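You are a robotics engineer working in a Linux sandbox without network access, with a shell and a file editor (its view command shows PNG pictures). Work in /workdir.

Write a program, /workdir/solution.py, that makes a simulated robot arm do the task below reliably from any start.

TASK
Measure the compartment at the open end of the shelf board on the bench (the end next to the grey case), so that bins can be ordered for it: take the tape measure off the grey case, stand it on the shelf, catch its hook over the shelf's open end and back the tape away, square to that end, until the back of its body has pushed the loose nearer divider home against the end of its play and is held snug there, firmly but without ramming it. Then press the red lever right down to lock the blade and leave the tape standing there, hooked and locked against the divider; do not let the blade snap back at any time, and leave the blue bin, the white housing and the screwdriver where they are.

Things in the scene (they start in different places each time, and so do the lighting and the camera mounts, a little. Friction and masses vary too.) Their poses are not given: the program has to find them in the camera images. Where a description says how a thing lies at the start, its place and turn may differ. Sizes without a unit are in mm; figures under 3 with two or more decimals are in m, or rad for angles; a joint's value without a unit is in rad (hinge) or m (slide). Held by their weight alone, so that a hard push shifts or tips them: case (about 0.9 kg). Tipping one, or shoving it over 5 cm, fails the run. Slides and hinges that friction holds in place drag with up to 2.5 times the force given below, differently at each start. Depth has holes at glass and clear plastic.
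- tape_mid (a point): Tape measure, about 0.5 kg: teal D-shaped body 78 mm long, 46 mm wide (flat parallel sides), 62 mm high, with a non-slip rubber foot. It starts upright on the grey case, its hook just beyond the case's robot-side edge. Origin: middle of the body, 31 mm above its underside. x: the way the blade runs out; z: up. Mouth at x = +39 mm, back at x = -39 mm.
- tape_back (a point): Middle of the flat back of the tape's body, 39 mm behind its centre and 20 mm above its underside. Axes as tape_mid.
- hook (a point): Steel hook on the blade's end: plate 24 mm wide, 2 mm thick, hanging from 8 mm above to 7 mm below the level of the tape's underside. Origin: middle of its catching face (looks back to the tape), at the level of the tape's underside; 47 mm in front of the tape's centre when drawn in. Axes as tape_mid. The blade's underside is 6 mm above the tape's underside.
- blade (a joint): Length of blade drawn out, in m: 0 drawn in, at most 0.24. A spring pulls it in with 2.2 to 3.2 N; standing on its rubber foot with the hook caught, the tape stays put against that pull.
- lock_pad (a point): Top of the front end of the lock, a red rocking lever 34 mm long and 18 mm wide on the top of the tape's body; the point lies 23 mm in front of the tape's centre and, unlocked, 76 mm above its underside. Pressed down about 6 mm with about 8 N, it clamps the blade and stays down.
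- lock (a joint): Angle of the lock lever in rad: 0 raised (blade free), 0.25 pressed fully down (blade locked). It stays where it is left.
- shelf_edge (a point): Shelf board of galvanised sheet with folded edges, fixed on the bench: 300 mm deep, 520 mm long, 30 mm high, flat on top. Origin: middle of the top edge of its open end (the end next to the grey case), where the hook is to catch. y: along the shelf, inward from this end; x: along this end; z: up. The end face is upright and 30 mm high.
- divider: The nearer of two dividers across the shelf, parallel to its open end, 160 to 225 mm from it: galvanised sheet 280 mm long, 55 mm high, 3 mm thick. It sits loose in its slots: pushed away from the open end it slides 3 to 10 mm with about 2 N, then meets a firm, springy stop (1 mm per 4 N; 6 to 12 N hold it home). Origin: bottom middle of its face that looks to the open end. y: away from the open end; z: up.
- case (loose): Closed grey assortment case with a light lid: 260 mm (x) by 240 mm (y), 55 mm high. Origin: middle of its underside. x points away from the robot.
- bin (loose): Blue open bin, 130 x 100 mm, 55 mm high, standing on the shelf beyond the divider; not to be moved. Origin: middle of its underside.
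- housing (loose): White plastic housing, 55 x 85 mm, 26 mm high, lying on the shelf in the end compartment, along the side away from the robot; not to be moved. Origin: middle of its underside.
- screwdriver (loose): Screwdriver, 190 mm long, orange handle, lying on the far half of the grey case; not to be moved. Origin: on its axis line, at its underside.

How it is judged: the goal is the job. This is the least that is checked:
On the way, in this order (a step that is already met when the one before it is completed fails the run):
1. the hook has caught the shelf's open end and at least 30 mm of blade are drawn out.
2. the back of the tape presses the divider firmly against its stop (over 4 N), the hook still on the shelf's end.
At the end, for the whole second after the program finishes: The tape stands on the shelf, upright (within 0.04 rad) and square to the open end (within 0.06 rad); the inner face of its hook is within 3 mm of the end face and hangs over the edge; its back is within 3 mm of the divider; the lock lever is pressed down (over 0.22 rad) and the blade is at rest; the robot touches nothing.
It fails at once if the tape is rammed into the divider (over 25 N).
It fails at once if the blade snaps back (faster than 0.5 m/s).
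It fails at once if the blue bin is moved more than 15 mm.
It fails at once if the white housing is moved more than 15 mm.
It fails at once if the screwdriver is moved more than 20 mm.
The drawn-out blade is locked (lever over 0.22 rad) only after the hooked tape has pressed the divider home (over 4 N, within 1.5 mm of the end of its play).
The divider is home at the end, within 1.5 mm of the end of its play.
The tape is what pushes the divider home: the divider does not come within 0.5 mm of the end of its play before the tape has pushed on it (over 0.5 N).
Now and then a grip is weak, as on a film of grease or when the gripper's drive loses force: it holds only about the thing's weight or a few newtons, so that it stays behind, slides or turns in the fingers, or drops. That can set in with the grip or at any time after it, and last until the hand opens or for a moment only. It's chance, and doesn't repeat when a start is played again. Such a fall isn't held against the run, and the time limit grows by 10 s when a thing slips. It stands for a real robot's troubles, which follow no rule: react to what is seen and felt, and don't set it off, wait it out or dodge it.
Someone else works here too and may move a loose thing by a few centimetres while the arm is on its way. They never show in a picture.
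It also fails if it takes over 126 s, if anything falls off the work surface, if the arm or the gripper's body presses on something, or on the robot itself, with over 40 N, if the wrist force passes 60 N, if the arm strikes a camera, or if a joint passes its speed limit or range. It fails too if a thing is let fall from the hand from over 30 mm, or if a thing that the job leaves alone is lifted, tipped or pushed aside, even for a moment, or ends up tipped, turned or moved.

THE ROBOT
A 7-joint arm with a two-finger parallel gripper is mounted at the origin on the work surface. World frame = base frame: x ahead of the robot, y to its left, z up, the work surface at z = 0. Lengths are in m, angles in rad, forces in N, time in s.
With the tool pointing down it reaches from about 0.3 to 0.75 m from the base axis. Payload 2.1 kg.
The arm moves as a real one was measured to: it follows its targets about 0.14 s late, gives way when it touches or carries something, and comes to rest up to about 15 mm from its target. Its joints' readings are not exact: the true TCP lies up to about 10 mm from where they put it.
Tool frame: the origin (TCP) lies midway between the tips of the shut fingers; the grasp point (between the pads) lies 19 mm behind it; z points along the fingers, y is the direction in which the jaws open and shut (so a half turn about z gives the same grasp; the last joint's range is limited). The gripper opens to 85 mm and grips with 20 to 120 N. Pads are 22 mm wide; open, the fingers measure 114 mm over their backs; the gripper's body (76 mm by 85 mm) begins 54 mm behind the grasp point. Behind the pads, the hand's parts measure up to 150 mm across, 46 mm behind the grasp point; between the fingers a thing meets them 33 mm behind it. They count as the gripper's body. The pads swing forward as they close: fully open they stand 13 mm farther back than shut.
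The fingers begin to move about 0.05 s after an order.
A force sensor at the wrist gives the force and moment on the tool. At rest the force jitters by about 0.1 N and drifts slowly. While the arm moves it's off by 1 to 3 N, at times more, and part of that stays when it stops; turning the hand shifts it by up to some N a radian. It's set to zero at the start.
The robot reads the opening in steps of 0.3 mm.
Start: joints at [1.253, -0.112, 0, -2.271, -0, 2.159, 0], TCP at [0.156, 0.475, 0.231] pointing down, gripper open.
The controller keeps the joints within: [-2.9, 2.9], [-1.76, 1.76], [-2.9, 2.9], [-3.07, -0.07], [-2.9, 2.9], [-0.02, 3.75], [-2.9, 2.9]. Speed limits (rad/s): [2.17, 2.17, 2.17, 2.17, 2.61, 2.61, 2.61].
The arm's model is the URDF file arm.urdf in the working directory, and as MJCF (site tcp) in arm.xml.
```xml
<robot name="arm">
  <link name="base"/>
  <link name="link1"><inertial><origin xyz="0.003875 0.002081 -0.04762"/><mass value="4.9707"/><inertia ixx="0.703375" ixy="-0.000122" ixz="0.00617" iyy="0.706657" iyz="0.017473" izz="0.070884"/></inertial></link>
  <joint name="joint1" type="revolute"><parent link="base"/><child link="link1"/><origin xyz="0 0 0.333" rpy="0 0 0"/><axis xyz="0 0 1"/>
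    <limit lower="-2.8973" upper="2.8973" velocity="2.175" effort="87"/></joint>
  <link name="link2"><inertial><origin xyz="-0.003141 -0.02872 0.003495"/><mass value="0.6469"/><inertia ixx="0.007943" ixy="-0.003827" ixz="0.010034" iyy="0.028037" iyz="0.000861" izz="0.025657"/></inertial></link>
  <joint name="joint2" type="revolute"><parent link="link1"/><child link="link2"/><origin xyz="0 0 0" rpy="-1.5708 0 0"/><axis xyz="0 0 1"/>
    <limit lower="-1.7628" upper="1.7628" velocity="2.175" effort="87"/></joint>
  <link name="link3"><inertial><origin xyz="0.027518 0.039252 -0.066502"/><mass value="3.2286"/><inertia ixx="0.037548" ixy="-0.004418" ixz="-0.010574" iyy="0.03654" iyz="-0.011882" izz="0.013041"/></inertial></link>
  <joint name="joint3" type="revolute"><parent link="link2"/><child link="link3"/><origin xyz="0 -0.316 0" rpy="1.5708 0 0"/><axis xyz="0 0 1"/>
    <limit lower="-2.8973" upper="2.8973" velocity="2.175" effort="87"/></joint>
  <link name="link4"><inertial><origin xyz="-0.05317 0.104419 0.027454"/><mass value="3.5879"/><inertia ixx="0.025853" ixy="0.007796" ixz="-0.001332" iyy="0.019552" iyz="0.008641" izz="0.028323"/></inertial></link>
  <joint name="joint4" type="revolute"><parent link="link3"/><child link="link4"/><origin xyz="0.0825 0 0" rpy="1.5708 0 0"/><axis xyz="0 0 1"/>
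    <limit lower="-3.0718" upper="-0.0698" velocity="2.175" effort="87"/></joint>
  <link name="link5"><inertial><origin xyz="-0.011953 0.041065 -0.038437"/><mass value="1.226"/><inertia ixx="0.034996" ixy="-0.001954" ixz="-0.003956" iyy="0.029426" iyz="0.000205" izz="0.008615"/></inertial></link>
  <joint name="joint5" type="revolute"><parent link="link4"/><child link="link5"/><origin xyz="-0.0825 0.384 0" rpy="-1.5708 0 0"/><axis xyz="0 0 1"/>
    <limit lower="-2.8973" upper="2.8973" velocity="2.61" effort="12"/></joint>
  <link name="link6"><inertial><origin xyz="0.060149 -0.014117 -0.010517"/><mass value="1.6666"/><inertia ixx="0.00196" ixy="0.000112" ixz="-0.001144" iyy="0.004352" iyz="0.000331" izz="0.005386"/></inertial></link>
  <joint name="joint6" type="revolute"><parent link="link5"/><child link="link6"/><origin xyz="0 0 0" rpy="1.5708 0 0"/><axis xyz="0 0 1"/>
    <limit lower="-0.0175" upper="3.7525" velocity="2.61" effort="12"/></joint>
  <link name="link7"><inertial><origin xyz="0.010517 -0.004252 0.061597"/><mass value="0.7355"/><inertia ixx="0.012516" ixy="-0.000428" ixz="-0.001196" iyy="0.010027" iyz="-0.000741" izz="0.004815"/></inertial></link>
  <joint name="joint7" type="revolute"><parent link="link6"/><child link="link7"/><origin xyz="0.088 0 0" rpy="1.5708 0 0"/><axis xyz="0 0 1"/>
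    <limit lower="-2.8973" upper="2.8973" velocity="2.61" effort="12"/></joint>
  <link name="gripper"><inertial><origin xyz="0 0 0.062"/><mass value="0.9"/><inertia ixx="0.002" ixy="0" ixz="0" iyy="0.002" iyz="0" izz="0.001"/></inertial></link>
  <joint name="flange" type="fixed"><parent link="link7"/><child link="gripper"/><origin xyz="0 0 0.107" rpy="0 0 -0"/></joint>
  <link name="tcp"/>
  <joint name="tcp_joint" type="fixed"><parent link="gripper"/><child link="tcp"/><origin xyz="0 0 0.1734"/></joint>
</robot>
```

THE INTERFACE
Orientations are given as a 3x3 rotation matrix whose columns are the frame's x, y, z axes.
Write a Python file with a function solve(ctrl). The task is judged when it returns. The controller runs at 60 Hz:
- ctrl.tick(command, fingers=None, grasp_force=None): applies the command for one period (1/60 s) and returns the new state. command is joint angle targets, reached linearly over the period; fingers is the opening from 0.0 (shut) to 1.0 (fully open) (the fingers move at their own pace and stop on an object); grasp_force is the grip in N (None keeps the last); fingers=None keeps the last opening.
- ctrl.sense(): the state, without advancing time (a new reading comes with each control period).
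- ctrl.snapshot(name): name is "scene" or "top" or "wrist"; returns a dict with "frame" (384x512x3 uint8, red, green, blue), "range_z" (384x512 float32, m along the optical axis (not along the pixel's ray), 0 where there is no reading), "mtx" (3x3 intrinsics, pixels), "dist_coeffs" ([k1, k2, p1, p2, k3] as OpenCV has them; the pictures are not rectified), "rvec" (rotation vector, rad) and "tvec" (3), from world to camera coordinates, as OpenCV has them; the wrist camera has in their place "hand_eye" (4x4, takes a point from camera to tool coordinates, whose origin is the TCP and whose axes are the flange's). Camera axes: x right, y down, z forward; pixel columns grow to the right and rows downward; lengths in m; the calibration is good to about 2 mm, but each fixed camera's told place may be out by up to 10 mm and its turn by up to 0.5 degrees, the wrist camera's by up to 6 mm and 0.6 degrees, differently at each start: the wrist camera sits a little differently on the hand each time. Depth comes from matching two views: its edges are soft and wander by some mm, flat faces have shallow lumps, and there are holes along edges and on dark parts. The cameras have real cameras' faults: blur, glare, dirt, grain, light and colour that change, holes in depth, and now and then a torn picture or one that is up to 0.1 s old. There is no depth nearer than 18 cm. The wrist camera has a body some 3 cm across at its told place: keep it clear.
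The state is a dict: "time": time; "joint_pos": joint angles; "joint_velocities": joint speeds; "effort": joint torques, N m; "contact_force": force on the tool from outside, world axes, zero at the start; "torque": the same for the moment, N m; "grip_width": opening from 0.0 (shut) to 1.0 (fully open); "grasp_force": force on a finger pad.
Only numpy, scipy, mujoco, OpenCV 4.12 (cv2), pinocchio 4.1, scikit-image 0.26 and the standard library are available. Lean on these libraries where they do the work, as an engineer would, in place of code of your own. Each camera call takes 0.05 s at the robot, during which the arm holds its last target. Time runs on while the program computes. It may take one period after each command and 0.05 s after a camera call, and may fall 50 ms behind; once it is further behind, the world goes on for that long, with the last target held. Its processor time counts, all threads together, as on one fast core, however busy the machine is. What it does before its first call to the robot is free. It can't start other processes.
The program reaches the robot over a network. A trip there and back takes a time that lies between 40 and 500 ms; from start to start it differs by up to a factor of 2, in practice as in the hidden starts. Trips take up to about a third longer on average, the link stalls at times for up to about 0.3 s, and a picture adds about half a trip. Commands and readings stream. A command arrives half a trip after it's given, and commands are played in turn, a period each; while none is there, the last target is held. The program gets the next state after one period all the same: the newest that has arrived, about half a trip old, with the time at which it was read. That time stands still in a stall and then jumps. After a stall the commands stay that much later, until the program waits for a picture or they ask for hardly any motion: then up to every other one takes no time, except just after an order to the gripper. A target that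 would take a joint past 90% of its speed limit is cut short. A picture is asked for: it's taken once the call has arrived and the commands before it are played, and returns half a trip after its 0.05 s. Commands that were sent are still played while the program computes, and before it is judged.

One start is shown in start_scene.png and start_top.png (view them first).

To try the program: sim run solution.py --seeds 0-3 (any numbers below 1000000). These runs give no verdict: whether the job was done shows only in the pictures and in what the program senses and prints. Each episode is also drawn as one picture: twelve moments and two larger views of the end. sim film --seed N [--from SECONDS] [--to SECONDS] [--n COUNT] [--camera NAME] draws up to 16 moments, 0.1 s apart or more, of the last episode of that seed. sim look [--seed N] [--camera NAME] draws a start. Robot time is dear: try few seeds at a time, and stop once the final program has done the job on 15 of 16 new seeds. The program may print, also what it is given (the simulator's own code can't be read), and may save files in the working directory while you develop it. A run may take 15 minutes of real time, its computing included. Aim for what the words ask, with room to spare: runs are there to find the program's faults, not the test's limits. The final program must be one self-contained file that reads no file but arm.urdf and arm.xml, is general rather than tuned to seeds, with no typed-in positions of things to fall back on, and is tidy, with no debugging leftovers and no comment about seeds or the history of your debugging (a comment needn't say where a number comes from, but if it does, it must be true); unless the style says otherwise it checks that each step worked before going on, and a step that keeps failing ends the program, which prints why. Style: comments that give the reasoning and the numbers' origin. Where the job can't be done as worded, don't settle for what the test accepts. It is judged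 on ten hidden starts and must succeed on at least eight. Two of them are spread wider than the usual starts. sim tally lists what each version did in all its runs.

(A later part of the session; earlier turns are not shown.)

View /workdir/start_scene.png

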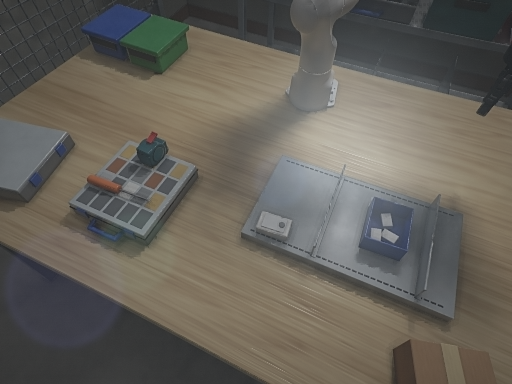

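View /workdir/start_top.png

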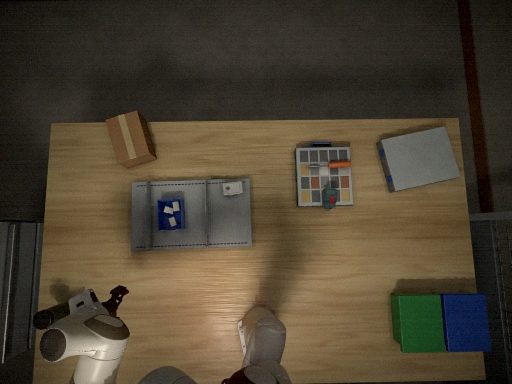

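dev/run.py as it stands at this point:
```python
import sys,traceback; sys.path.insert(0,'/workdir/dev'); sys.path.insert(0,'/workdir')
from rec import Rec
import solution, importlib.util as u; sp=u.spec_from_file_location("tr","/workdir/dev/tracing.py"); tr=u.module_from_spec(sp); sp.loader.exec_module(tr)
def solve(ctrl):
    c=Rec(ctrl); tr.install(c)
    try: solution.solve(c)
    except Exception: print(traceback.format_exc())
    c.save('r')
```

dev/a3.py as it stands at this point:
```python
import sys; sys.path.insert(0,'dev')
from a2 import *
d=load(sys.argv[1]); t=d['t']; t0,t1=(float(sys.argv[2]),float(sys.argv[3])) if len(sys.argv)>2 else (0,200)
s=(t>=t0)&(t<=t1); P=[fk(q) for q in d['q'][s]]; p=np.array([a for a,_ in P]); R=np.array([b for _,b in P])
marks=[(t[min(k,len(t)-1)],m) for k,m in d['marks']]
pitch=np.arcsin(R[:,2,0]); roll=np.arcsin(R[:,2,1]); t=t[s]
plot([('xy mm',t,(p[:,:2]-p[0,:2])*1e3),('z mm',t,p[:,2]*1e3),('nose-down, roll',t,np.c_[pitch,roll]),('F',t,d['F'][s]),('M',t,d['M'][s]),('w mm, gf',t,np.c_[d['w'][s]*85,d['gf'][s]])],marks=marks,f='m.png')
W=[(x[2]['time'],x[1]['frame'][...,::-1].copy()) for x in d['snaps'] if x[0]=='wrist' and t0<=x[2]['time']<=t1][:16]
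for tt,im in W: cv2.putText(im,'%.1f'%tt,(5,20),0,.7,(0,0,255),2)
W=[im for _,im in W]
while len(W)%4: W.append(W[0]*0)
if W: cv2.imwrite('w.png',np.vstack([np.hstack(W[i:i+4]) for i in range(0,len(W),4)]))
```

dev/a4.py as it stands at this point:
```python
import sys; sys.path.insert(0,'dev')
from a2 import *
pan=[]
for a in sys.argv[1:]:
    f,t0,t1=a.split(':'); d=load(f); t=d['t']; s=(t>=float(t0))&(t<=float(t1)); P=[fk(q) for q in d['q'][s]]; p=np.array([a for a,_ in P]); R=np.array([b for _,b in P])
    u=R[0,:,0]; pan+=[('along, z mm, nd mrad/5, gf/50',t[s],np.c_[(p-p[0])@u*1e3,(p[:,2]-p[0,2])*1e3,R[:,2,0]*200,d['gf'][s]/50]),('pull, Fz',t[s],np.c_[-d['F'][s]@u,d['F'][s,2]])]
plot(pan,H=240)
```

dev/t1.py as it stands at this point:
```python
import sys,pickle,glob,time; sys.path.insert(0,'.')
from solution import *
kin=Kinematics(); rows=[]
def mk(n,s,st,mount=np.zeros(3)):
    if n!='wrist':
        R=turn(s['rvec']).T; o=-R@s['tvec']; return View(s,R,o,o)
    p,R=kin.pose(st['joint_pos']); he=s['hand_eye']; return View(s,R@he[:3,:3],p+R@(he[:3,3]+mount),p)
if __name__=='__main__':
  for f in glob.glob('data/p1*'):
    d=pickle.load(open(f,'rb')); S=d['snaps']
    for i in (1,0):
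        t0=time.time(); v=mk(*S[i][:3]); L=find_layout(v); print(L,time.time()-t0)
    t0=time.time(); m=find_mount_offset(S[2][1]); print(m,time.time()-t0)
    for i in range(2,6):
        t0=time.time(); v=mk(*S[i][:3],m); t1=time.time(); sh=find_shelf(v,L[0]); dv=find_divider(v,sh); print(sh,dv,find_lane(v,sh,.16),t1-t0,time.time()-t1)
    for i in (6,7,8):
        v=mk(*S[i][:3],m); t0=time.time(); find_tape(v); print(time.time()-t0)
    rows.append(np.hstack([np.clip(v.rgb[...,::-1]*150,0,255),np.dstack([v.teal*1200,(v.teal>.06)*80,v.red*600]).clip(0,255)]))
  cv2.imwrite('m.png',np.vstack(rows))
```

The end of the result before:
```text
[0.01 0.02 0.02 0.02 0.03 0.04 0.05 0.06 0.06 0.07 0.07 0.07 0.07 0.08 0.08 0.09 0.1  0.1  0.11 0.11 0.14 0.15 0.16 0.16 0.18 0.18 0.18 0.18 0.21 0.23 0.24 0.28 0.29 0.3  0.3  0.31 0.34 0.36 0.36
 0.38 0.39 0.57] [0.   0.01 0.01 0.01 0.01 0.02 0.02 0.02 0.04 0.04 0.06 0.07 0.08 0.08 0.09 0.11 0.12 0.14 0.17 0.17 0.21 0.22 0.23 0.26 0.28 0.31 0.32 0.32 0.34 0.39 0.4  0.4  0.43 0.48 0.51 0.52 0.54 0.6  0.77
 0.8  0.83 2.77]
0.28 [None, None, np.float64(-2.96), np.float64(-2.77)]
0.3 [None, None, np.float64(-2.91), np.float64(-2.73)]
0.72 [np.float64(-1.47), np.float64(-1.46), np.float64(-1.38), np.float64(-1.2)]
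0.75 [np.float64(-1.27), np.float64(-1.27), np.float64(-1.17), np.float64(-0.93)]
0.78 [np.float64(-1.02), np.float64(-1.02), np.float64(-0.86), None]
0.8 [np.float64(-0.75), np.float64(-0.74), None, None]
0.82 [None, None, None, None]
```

```bash
cd /workdir; mv data/[rs]_* old/; sim run dev/run.py --seeds 21-24 2>&1 | cut -c1-170 | grep -v "confirm_place"
```

```text
seed 21: ran (78.07 s, 0.32 s of it while the program computed)
  peaks (forces smoothed over 0.04 s; joint_speed as a share of its limit): {'wrist_N': 23.7, 'joint_speed': 0.53}
  printed:
       4.0 s  the divider stands 215 mm from the open end
       4.0     survey [ 0.591 -0.044  0.028] [0.124 0.992 0.   ] lane 0.0 mount [0.5  0.5  1.75] trip 0.40
       7.2     inspect [ 0.4956 -0.3108  0.0531] [-2.979  0.     0.   ] True 0.0756
      12.9   !!! the jaws hold 45 mm with 21 N | carried -2.6 gf 21 gap 0.0454
      17.1     inspect [ 0.4957 -0.3108  0.0531] [-2.983  0.     0.   ] True 0.0756
      17.1 s  the jaws hold 45 mm with 21 N; gripping it anew
      22.8     grasp [-1.   0.  31.6] [-2.9  1.3  3.5]
      24.8     sits_as_gripped True [-0.04  0.02] gf 102 carried 5.0 pull -0.0 back -0.2374 z 0.0467 nd -0.0008
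      30.5     sits_as_gripped True [-0.4 -1.1] gf 103 carried 5.5 pull -1.3 back 0.0707 z 0.0453 nd 0.0098
      34.4 s  the tape stands on the shelf
      39.4     grasp [-20.3   0.   23.8] [-2.9  0.8  2.6]
      45.4     sits_as_gripped True [0.08 0.35] gf 102 carried 4.0 pull 2.8 back 0.1215 z 0.0005 nd 0.0149
      52.5     sits_as_gripped True [0.03 0.36] gf 102 carried 3.5 pull 2.9 back 0.2099 z 0.0005 nd 0.0164
      52.5 s  hooked and drawn; blade and foot drag with 2.9 N
      60.2     sits_as_gripped True [-0. -0.] gf 102 carried 3.5 pull 11.3 back 0.2273 z 0.0006 nd 0.0160
      60.2 s  the divider is home with 8.4 N
      65.8     inspect [0.6124 0.1394 0.0285] [-1.68  0.    0.  ] True 0.0751
      65.8     fault None back 0.2238 div 0.22423091599925893 skew -0.003186075674657911
      73.3 s  pressed the lever with 24 N
      76.5     inspect [0.6116 0.1394 0.0284] [-1.677  0.     0.   ] True 0.0692
      76.5     fault None back 0.2237 div 0.22427779036624396 skew -0.004267605060748244
      76.5 s  done: hooked and locked; by the camera the compartment is 224 mm long
    saved data/r_15909421.pkl
seed 22: ran (75.39 s, 0.42 s of it while the program computed)
  peaks (forces smoothed over 0.04 s; joint_speed as a share of its limit): {'wrist_N': 23.46, 'joint_speed': 0.59}
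  printed:
       4.0 s  the divider stands 220 mm from the open end
       4.0     survey [ 0.606 -0.124  0.027] [-0.051  0.999  0.   ] lane 0.0 mount [-3.5   1.25 -1.25] trip 0.35
       7.1     inspect [ 0.5551 -0.2753  0.0526] [3.104 0.    0.   ] True 0.0760
      12.6     grasp [-0.7 -0.  31.4] [-2.8  0.7  2.7]
      14.5     sits_as_gripped True [0.18 0.21] gf 102 carried 5.1 pull 0.1 back -0.1100 z 0.0466 nd -0.0015
      19.5     sits_as_gripped True [0.08 0.13] gf 102 carried 5.6 pull 2.0 back 0.0730 z 0.0446 nd 0.0071
      23.2 s  the tape stands on the shelf
      27.9   !!! the jaws hold 45 mm with 43 N | carried -2.5 gf 43 gap 0.0454
      32.1     inspect [ 0.6032 -0.0933  0.0276] [-1.519  0.     0.   ] True 0.0758
      32.1 s  the jaws hold 45 mm with 43 N; gripping it anew
      38.0     grasp [-19.8   0.   23.4] [-2.5 -0.1  2.6]
      43.8     sits_as_gripped True [0.04 0.15] gf 102 carried 3.5 pull 3.0 back 0.1212 z 0.0004 nd 0.0144
      51.3     sits_as_gripped True [0.18 0.47] gf 102 carried 3.7 pull 3.4 back 0.2155 z 0.0004 nd 0.0144
      51.3 s  hooked and drawn; blade and foot drag with 3.4 N
      58.1     sits_as_gripped True [0.16 0.5 ] gf 102 carried 3.8 pull 11.9 back 0.2272 z 0.0004 nd 0.0138
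      58.1 s  the divider is home with 8.6 N
      63.4     inspect [0.5975 0.0605 0.028 ] [-1.527  0.     0.   ] True 0.0754
      63.4     fault None back 0.2240 div 0.22445951757265203 skew 0.004252220721356505
      70.7 s  pressed the lever with 24 N
      73.8     inspect [0.5969 0.0606 0.0276] [-1.524  0.     0.   ] True 0.0693
      73.8     fault None back 0.2242 div 0.22454343806487245 skew -0.004803626473660609
      73.8 s  done: hooked and locked; by the camera the compartment is 224 mm long
    saved data/r_3015273.pkl
seed 23: ran (100.3 s, 0.8 s of it while the program computed)
  peaks (forces smoothed over 0.04 s; joint_speed as a share of its limit): {'wrist_N': 24.09, 'joint_speed': 0.55}
  printed:
       4.4 s  the divider stands 209 mm from the open end
       4.4     survey [ 0.585 -0.041  0.027] [0.117 0.993 0.   ] lane 0.0 mount [-2.75  0.75  5.5 ] trip 0.44
      12.8     inspect [ 0.3943 -0.3509  0.0526] [-3.038  0.     0.   ] True 0.0751
      18.9   !!! the jaws hold 45 mm with 19 N | carried -1.8 gf 19 gap 0.0454
      23.5     inspect [ 0.3942 -0.3513  0.0525] [-3.05  0.    0.  ] True 0.0755
      23.5 s  the jaws hold 45 mm with 19 N; gripping it anew
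      29.5     grasp [-1.2  0.  32.1] [-1.  -0.6  1.4]
      31.5     sits_as_gripped True [-0.04 -0.42] gf 103 carried 6.8 pull 0.1 back -0.2918 z 0.0465 nd -0.0016
      38.4     sits_as_gripped True [ 0.32 -1.16] gf 103 carried 6.0 pull -4.9 back 0.0706 z 0.0456 nd 0.0050
      42.6 s  the tape stands on the shelf
      48.1     grasp [-20.    0.   23.9] [-3.6  0.9  3.4]
      49.2   !!! the grip gave way while the tape was backed away | carried 3.8 gf 68 gap 0.0451
      54.2     inspect [ 0.5859 -0.0097  0.0274] [-1.694  0.     0.   ] True 0.0754
      54.2 s  the grip gave way while the tape was backed away; gripping it anew
      60.5     grasp [-19.  -0.  24.] [ 0.2 -0.6  0.8]
      66.7     sits_as_gripped True [ 0.25 -0.14] gf 102 carried 4.6 pull 2.6 back 0.1219 z 0.0006 nd 0.0159
      73.6     sits_as_gripped True [ 0.17 -0.23] gf 102 carried 5.0 pull 3.1 back 0.2037 z 0.0007 nd 0.0165
      73.6 s  hooked and drawn; blade and foot drag with 3.1 N
      81.2     sits_as_gripped True [ 0.18 -0.51] gf 102 carried 5.0 pull 11.6 back 0.2197 z 0.0008 nd 0.0160
      81.2 s  the divider is home with 8.5 N
      87.2     inspect [0.6046 0.1357 0.0279] [-1.684  0.     0.   ] True 0.0755
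      87.2     fault None back 0.2164 div 0.21724806136780472 skew 0.0001779858075886998
      95.1 s  pressed the lever with 23 N
      98.6     inspect [0.6047 0.1358 0.0278] [-1.685  0.     0.   ] True 0.0691
      98.6     fault None back 0.2165 div 0.21719258845958084 skew 0.002485009235045831
      98.6 s  done: hooked and locked; by the camera the compartment is 216 mm long
    saved data/r_12766198.pkl
seed 24: ran (35.95 s, 0.24 s of it while the program computed)
  peaks (forces smoothed over 0.04 s; joint_speed as a share of its limit): {'wrist_N': 9.41, 'joint_speed': 0.53}
  printed:
       3.6 s  the divider stands 191 mm from the open end
       3.6     survey [0.505 0.024 0.029] [-0.003  1.     0.   ] lane 0.0 mount [ 3.25 -4.25 -1.  ] trip 0.36
       6.8     inspect [ 0.4365 -0.2783  0.0535] [3.003 0.    0.   ] True 0.0756
      12.5     grasp [-0.5 -0.  31.9] [-2.   0.9  2.9]
      14.3     sits_as_gripped True [-0.05 -0.01] gf 102 carried 5.8 pull -0.1 back -0.2629 z 0.0455 nd -0.0019
      20.7     sits_as_gripped False [ 1.26 -5.18] gf 103 carried 5.9 pull 1.7 back 0.0711 z 0.0450 nd 0.0022
      27.0   !!! the tape does not sit true in the fingers | carried -8.2 gf 104 gap 0.0442
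    Stopped: cannot find the tape standing; it may have fallen over
    saved data/r_14313863.pkl
seed 21 drawn, picture: /workdir/pics/film_33_21.png
seed 22 drawn, picture: /workdir/pics/film_33_22.png
seed 23 drawn, picture: /workdir/pics/film_33_23.png
seed 24 drawn, picture: /workdir/pics/film_33_24.png
4 run
```

```bash
cd /workdir; python dev/a3.py data/r_14313863.pkl 12 36; cp w.png w24.png; cp m.png m24.png; python dev/a3.py data/r_12766198.pkl 4 13; python dev/a4.py data/r_15909421.pkl:59:63.6 data/r_3015273.pkl:57:61.3 data/r_12766198.pkl:80:84.9
```

View /workdir/w24.png

View /workdir/m24.png

View /workdir/w.png

View /workdir/m.png

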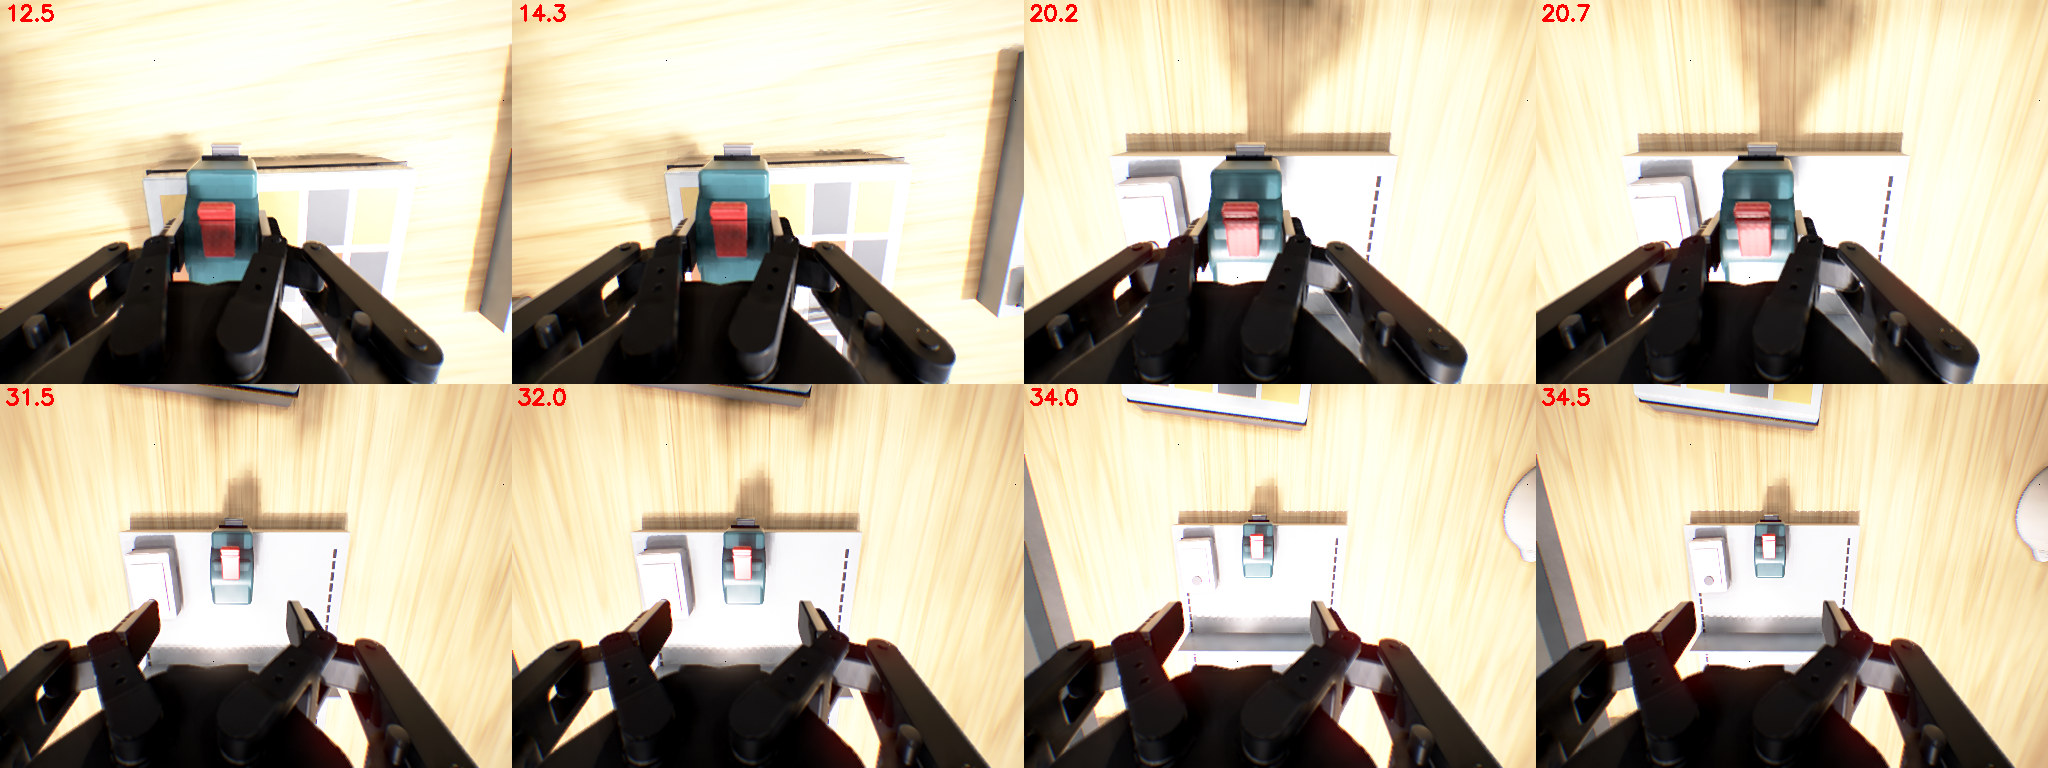

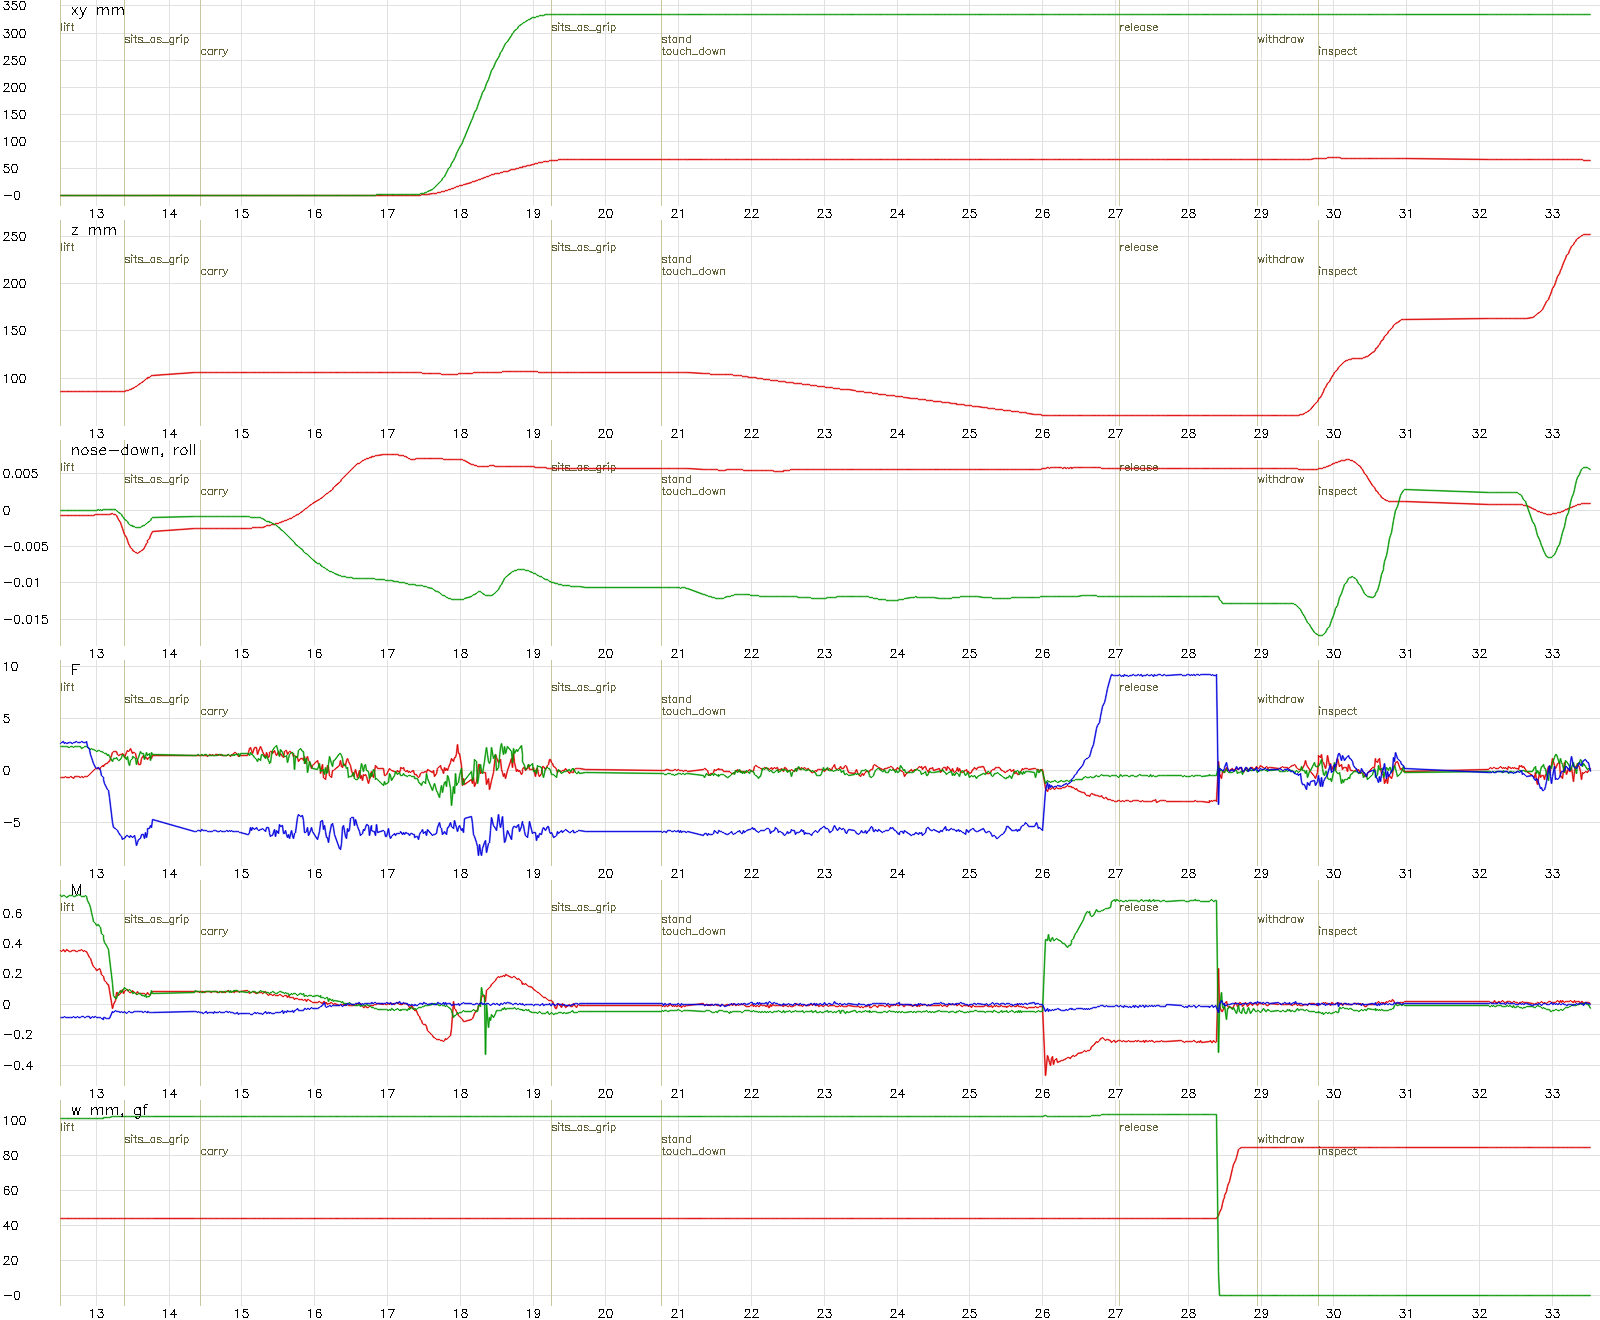

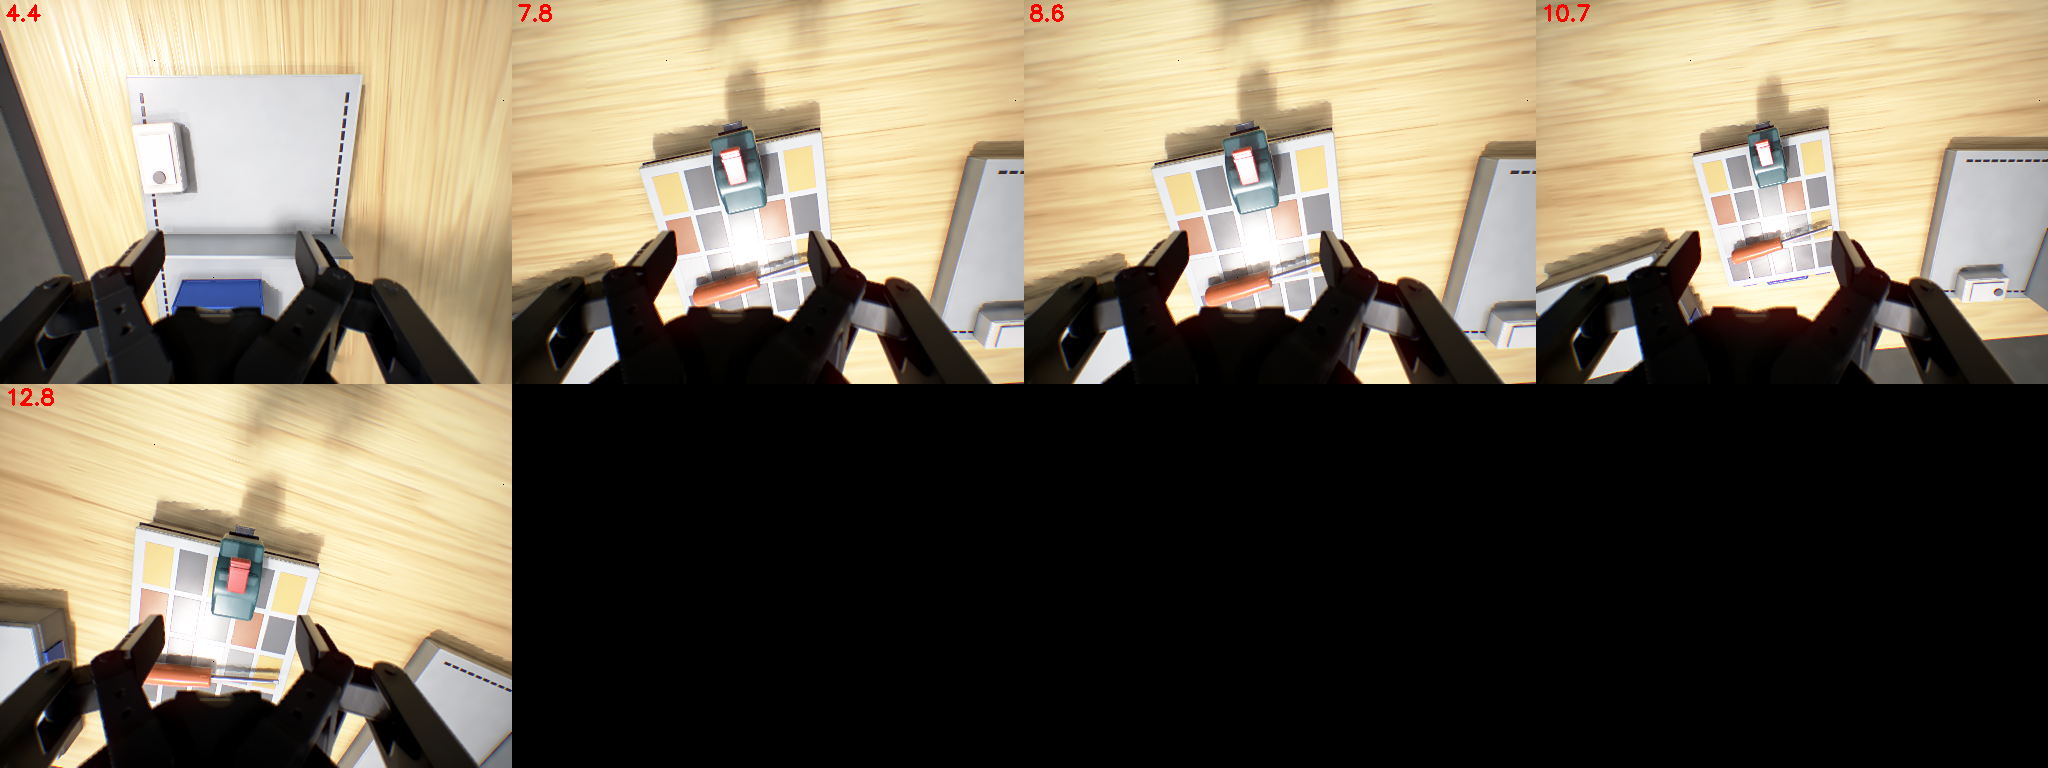

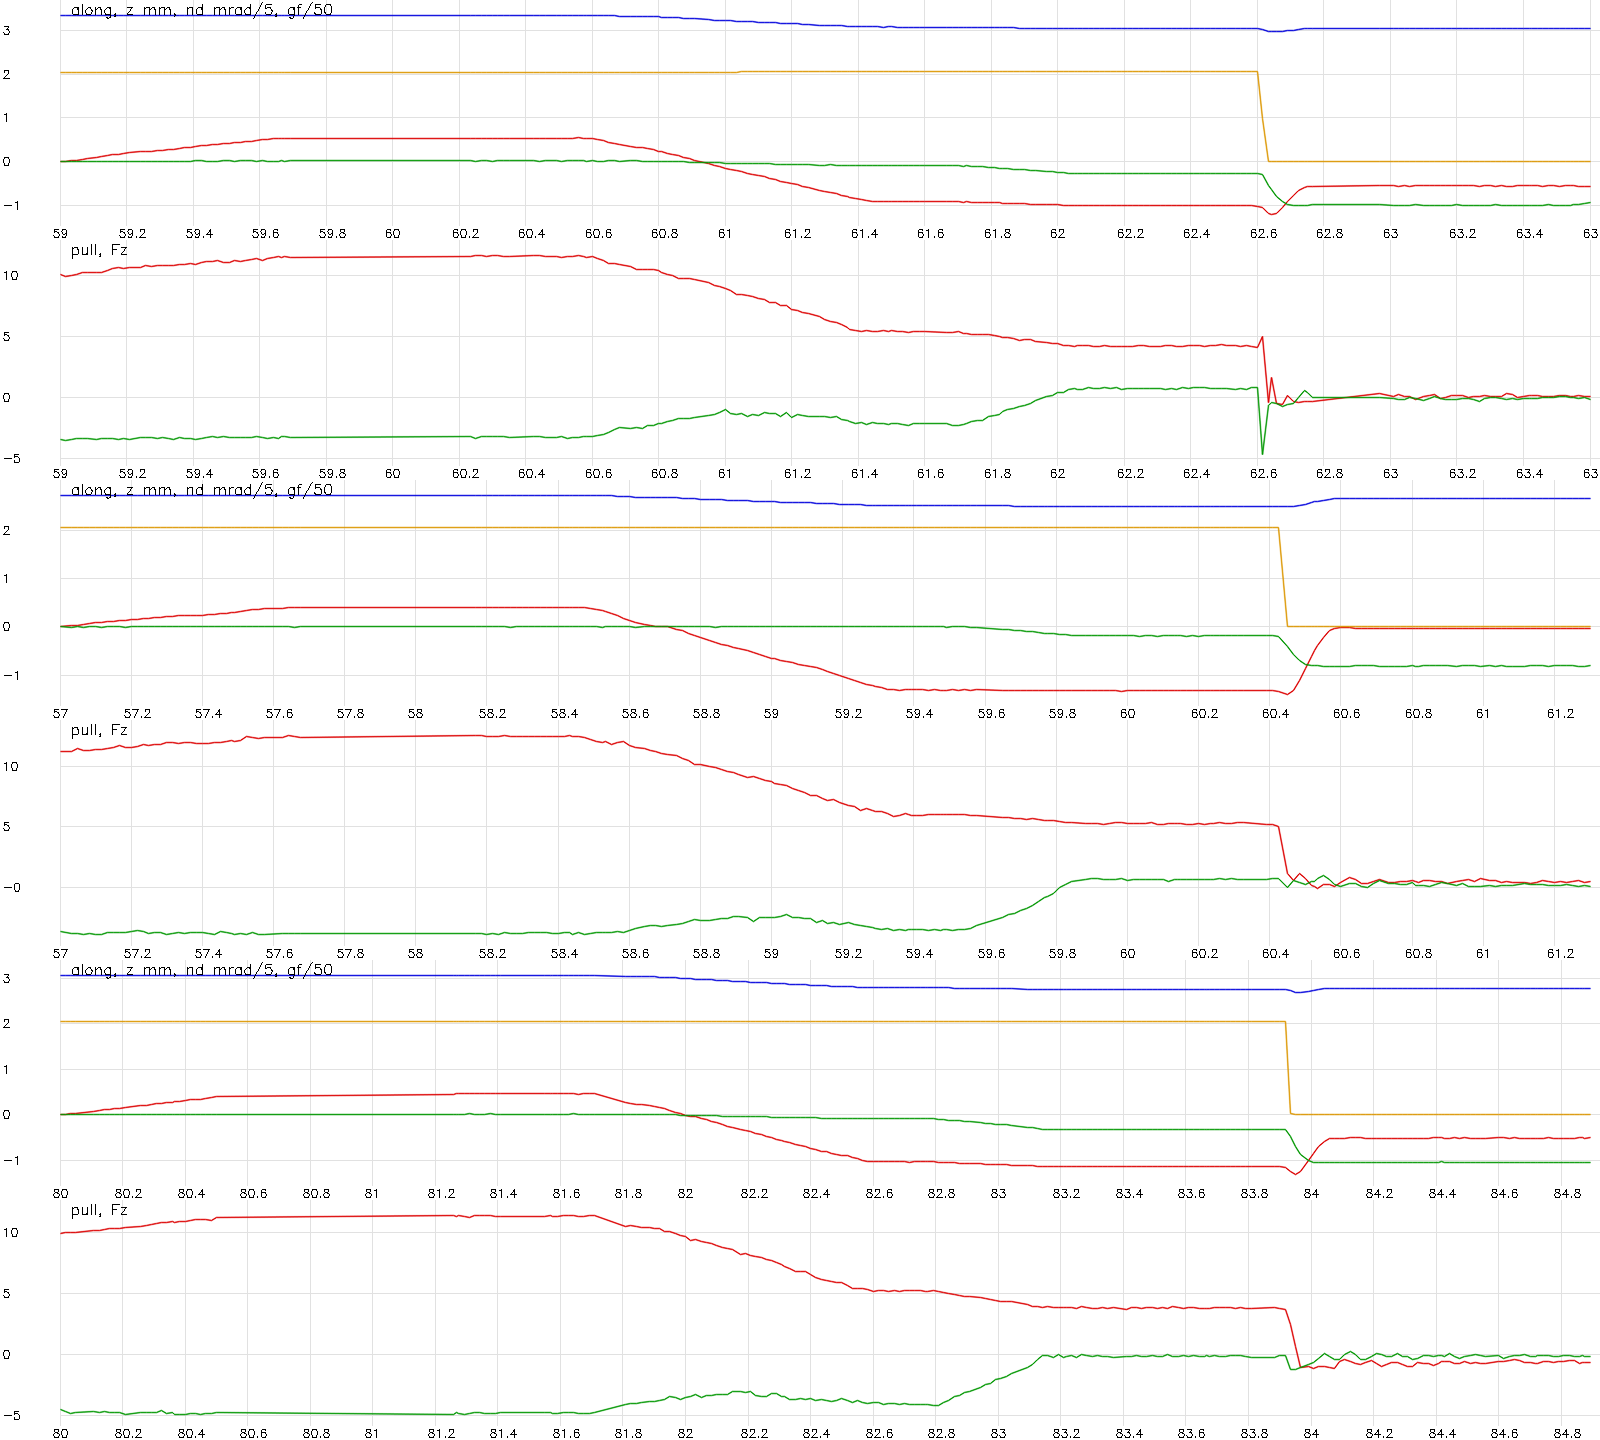

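```bash
cd /workdir; cat > dev/t12.py <<'E'
import sys; sys.path.insert(0,'dev')
from t1 import *
out=[]
for f,i in (('data/r_14313863.pkl',7),('data/r_14313863.pkl',9),('data/r_14313863.pkl',11),('data/r_12766198.pkl',3),('data/r_12766198.pkl',6),('old/r_4648289.pkl',14)):
    x=pickle.load(open(f,'rb'))['snaps'][i]; v=mk(*x[:3]); fr=cv2.GaussianBlur(x[1]['frame'].astype(np.float32),(0,0),1); c=(fr[...,0]-fr[...,1])/(fr.sum(2)+30)
    sl=np.s_[115:275,180:280] if i!=7 else np.s_[140:300,170:270]
    hm=cv2.applyColorMap((np.clip((v.height-.03)/.11,0,1)*255).astype(np.uint8),cv2.COLORMAP_TURBO); hm[v.height<-.5]=0
    cm=np.dstack([-c*2000,c*0,c*2000]).clip(0,255).astype(np.uint8); tm=np.dstack([v.teal*2000,c*0,v.red*2000]).clip(0,255).astype(np.uint8)
    out.append(cv2.resize(np.vstack([x[1]['frame'][...,::-1][sl],hm[sl],tm[sl]]),None,fx=3,fy=3,interpolation=0))
cv2.imwrite('m.png',np.hstack(out))
E
python dev/t12.py
```

View /workdir/m.png

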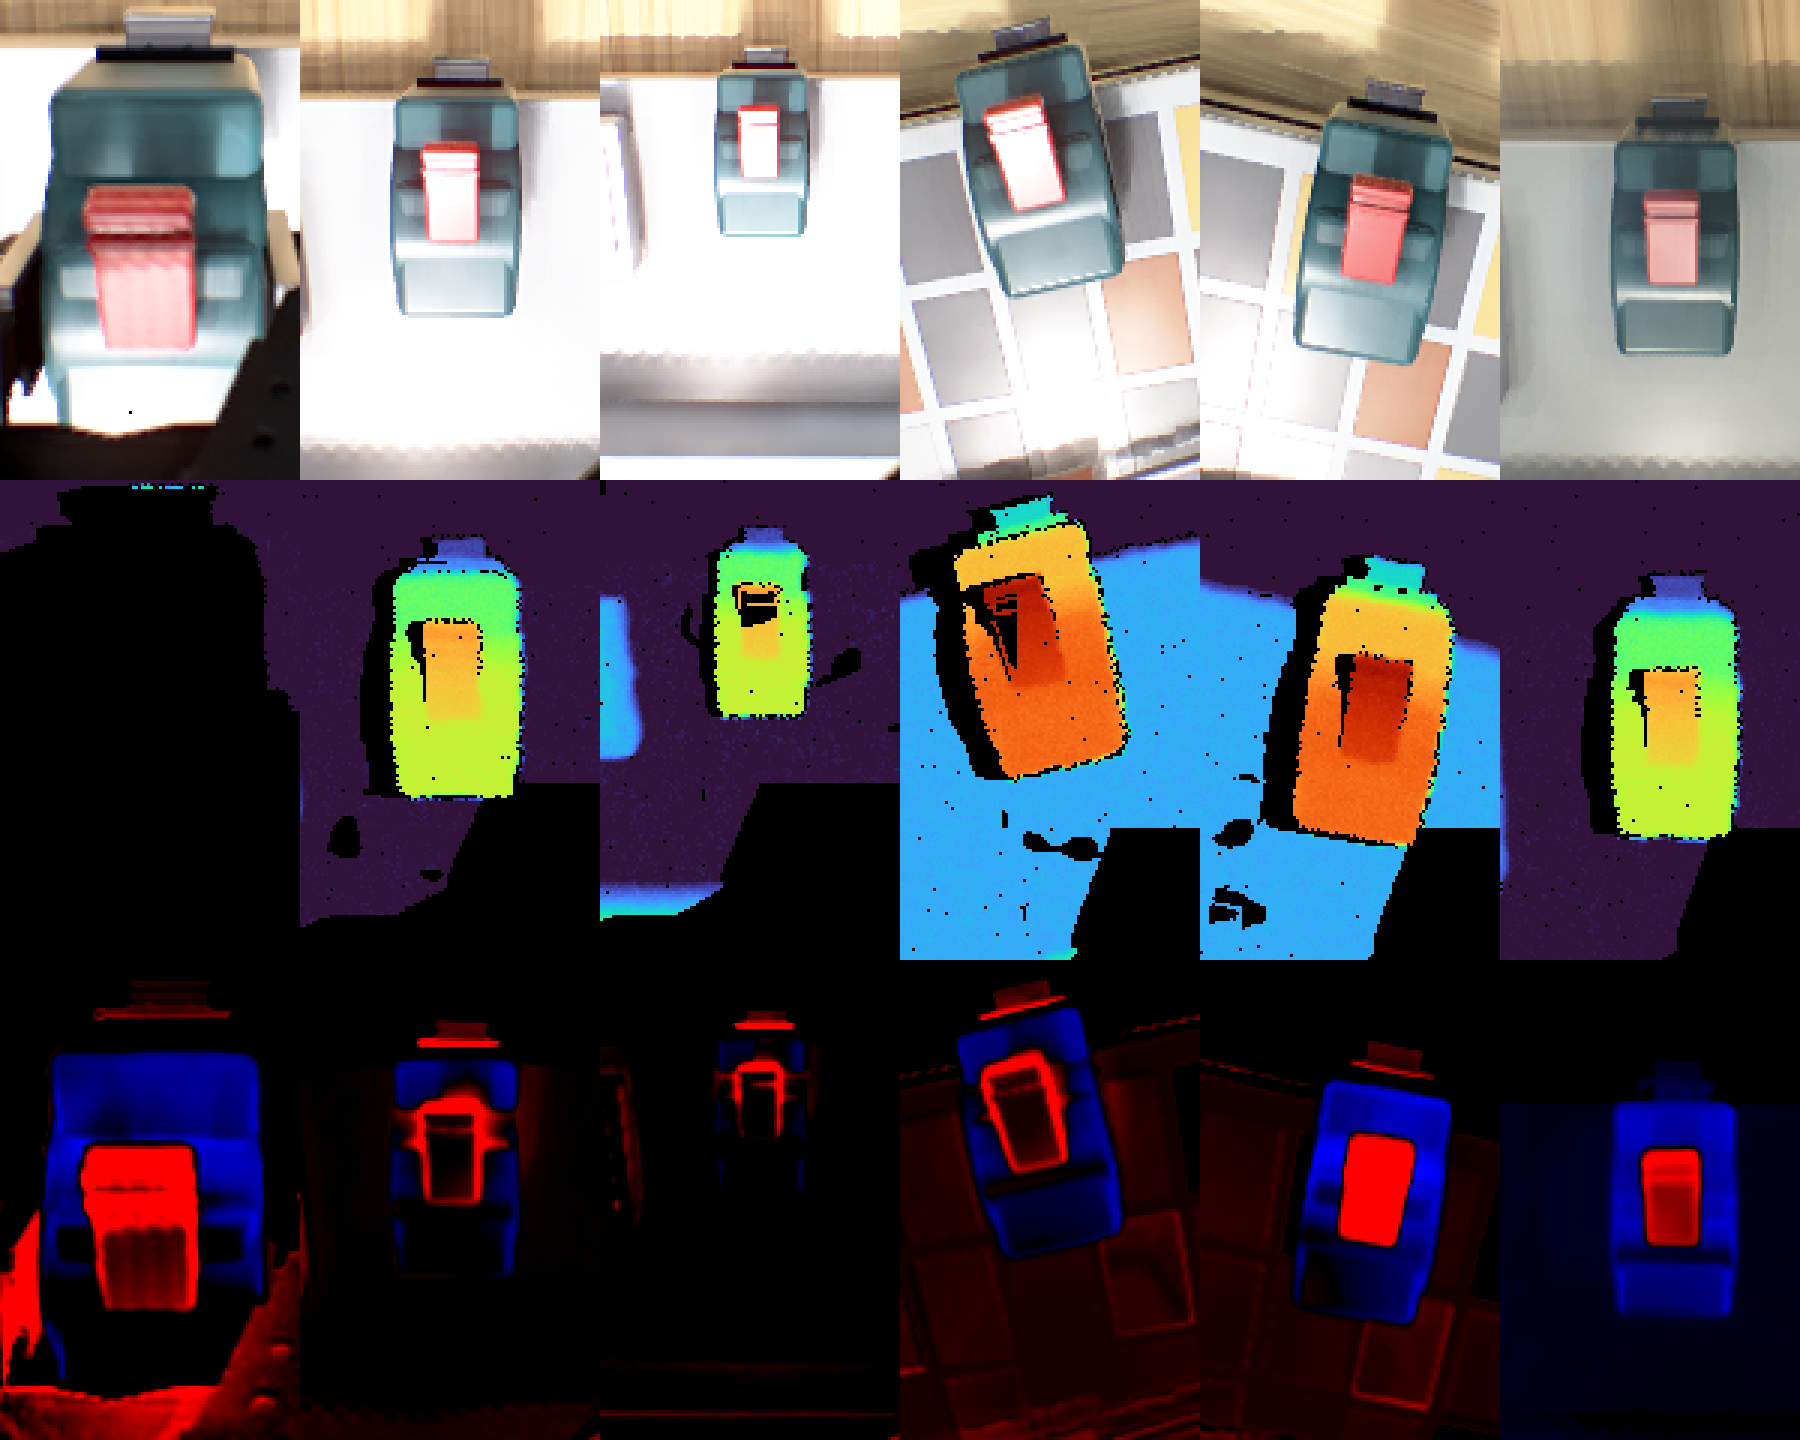

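```bash
cd /workdir; mv data/r_* old/; cp solution.py dev/solution_v2.py; cat > dev/t13.py <<'E'
import sys,pickle,glob; sys.path.insert(0,'dev')
import solution_v2 as V, numpy as np, cv2
np.set_printoptions(precision=2,suppress=True,linewidth=220)
def peak(g):
    k=np.clip(np.argmax(g),1,len(g)-2); a,b,c=g[k-1:k+2]; return k+.5*(a-c)/(a-2*b+c-1e-12),b
def feats(fr):
    f=cv2.GaussianBlur(fr.astype(np.float32),(0,0),1.0); r,g,b=np.moveaxis(f,-1,0); n=r.mean()
    return dict(R=r/n,logR=np.log(r+10),rg=(r-g)/n,norm=(r-g)/(r+g+b+30),mix=(r-.6*g)/n,ratio=np.log((r+15)/(g+15)),sq=np.sqrt(r)-.6*np.sqrt(g))
res={};st={}
for f in glob.glob('old/[rs]_*'):
    S=pickle.load(open(f,'rb'))['snaps']; groups=[[]]; kin=V.Kinematics()
    for x in S:
        if x[0]=='wrist' and .45<x[2]['grip_width']<.6:
            p,R=kin.pose(x[2]['joint_pos']); he=x[1]['hand_eye']; l=V.find_lever(V.View(x[1],R@he[:3,:3],p+R@he[:3,3],p),(225,235))
            if l is None: continue
            top=l[:,1].min(); col=l[l[:,1]<top+10,0].mean()
            if groups[-1] and abs(top-groups[-1][0][1])>6: groups.append([])
            groups[-1].append((x[1]['frame'],top,col))
        elif groups[-1]: groups.append([])
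    for g in groups:
        if len(g)<2: continue
        o={}; r0,c0=int(g[0][1]),int(g[0][2])
        for fr,_,_ in g:
            for k,c in feats(fr).items():
                y,s=peak(np.gradient(c[r0-10:r0+11,c0-9:c0+10].mean(1))); o.setdefault(k,[]).append(y); st.setdefault(k,[]).append(s)
        for k,a in o.items(): res.setdefault(k,[]).append(np.abs(np.array(a)-a[0]).max())
for k,a in res.items(): print(k,len(a),np.sort(a)[-12:],'strength',np.percentile(st[k],[0,5,50]).round(3))
E
python dev/t13.py
```

```text
R 48 [ 0.3   0.32  0.33  0.34  0.36  0.37  0.37  0.42  0.53  2.32 10.74 10.91] strength [-0.02  0.15  0.24]
logR 48 [ 0.26  0.26  0.28  0.29  0.4   0.47  0.48  0.59  0.6   0.63  2.45 11.24] strength [-0.01  0.19  0.35]
rg 48 [0.29 0.3  0.34 0.37 0.38 0.42 0.43 0.53 0.56 0.59 2.33 9.02] strength [-0.    0.13  0.2 ]
norm 48 [0.41 0.41 0.5  0.52 0.57 0.65 0.81 0.86 0.96 1.35 2.26 3.09] strength [0.   0.06 0.11]
mix 48 [ 0.28  0.31  0.31  0.34  0.38  0.38  0.39  0.43  0.52  2.32  7.4  10.11] strength [-0.01  0.14  0.22]
ratio 48 [0.37 0.42 0.46 0.55 0.55 0.68 0.71 0.79 0.86 1.26 2.27 3.37] strength [0.   0.16 0.3 ]
sq 48 [ 0.29  0.32  0.34  0.35  0.45  0.59  0.6   0.67  0.68  0.86  2.3  10.21] strength [-0.03  0.84  1.62]
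```

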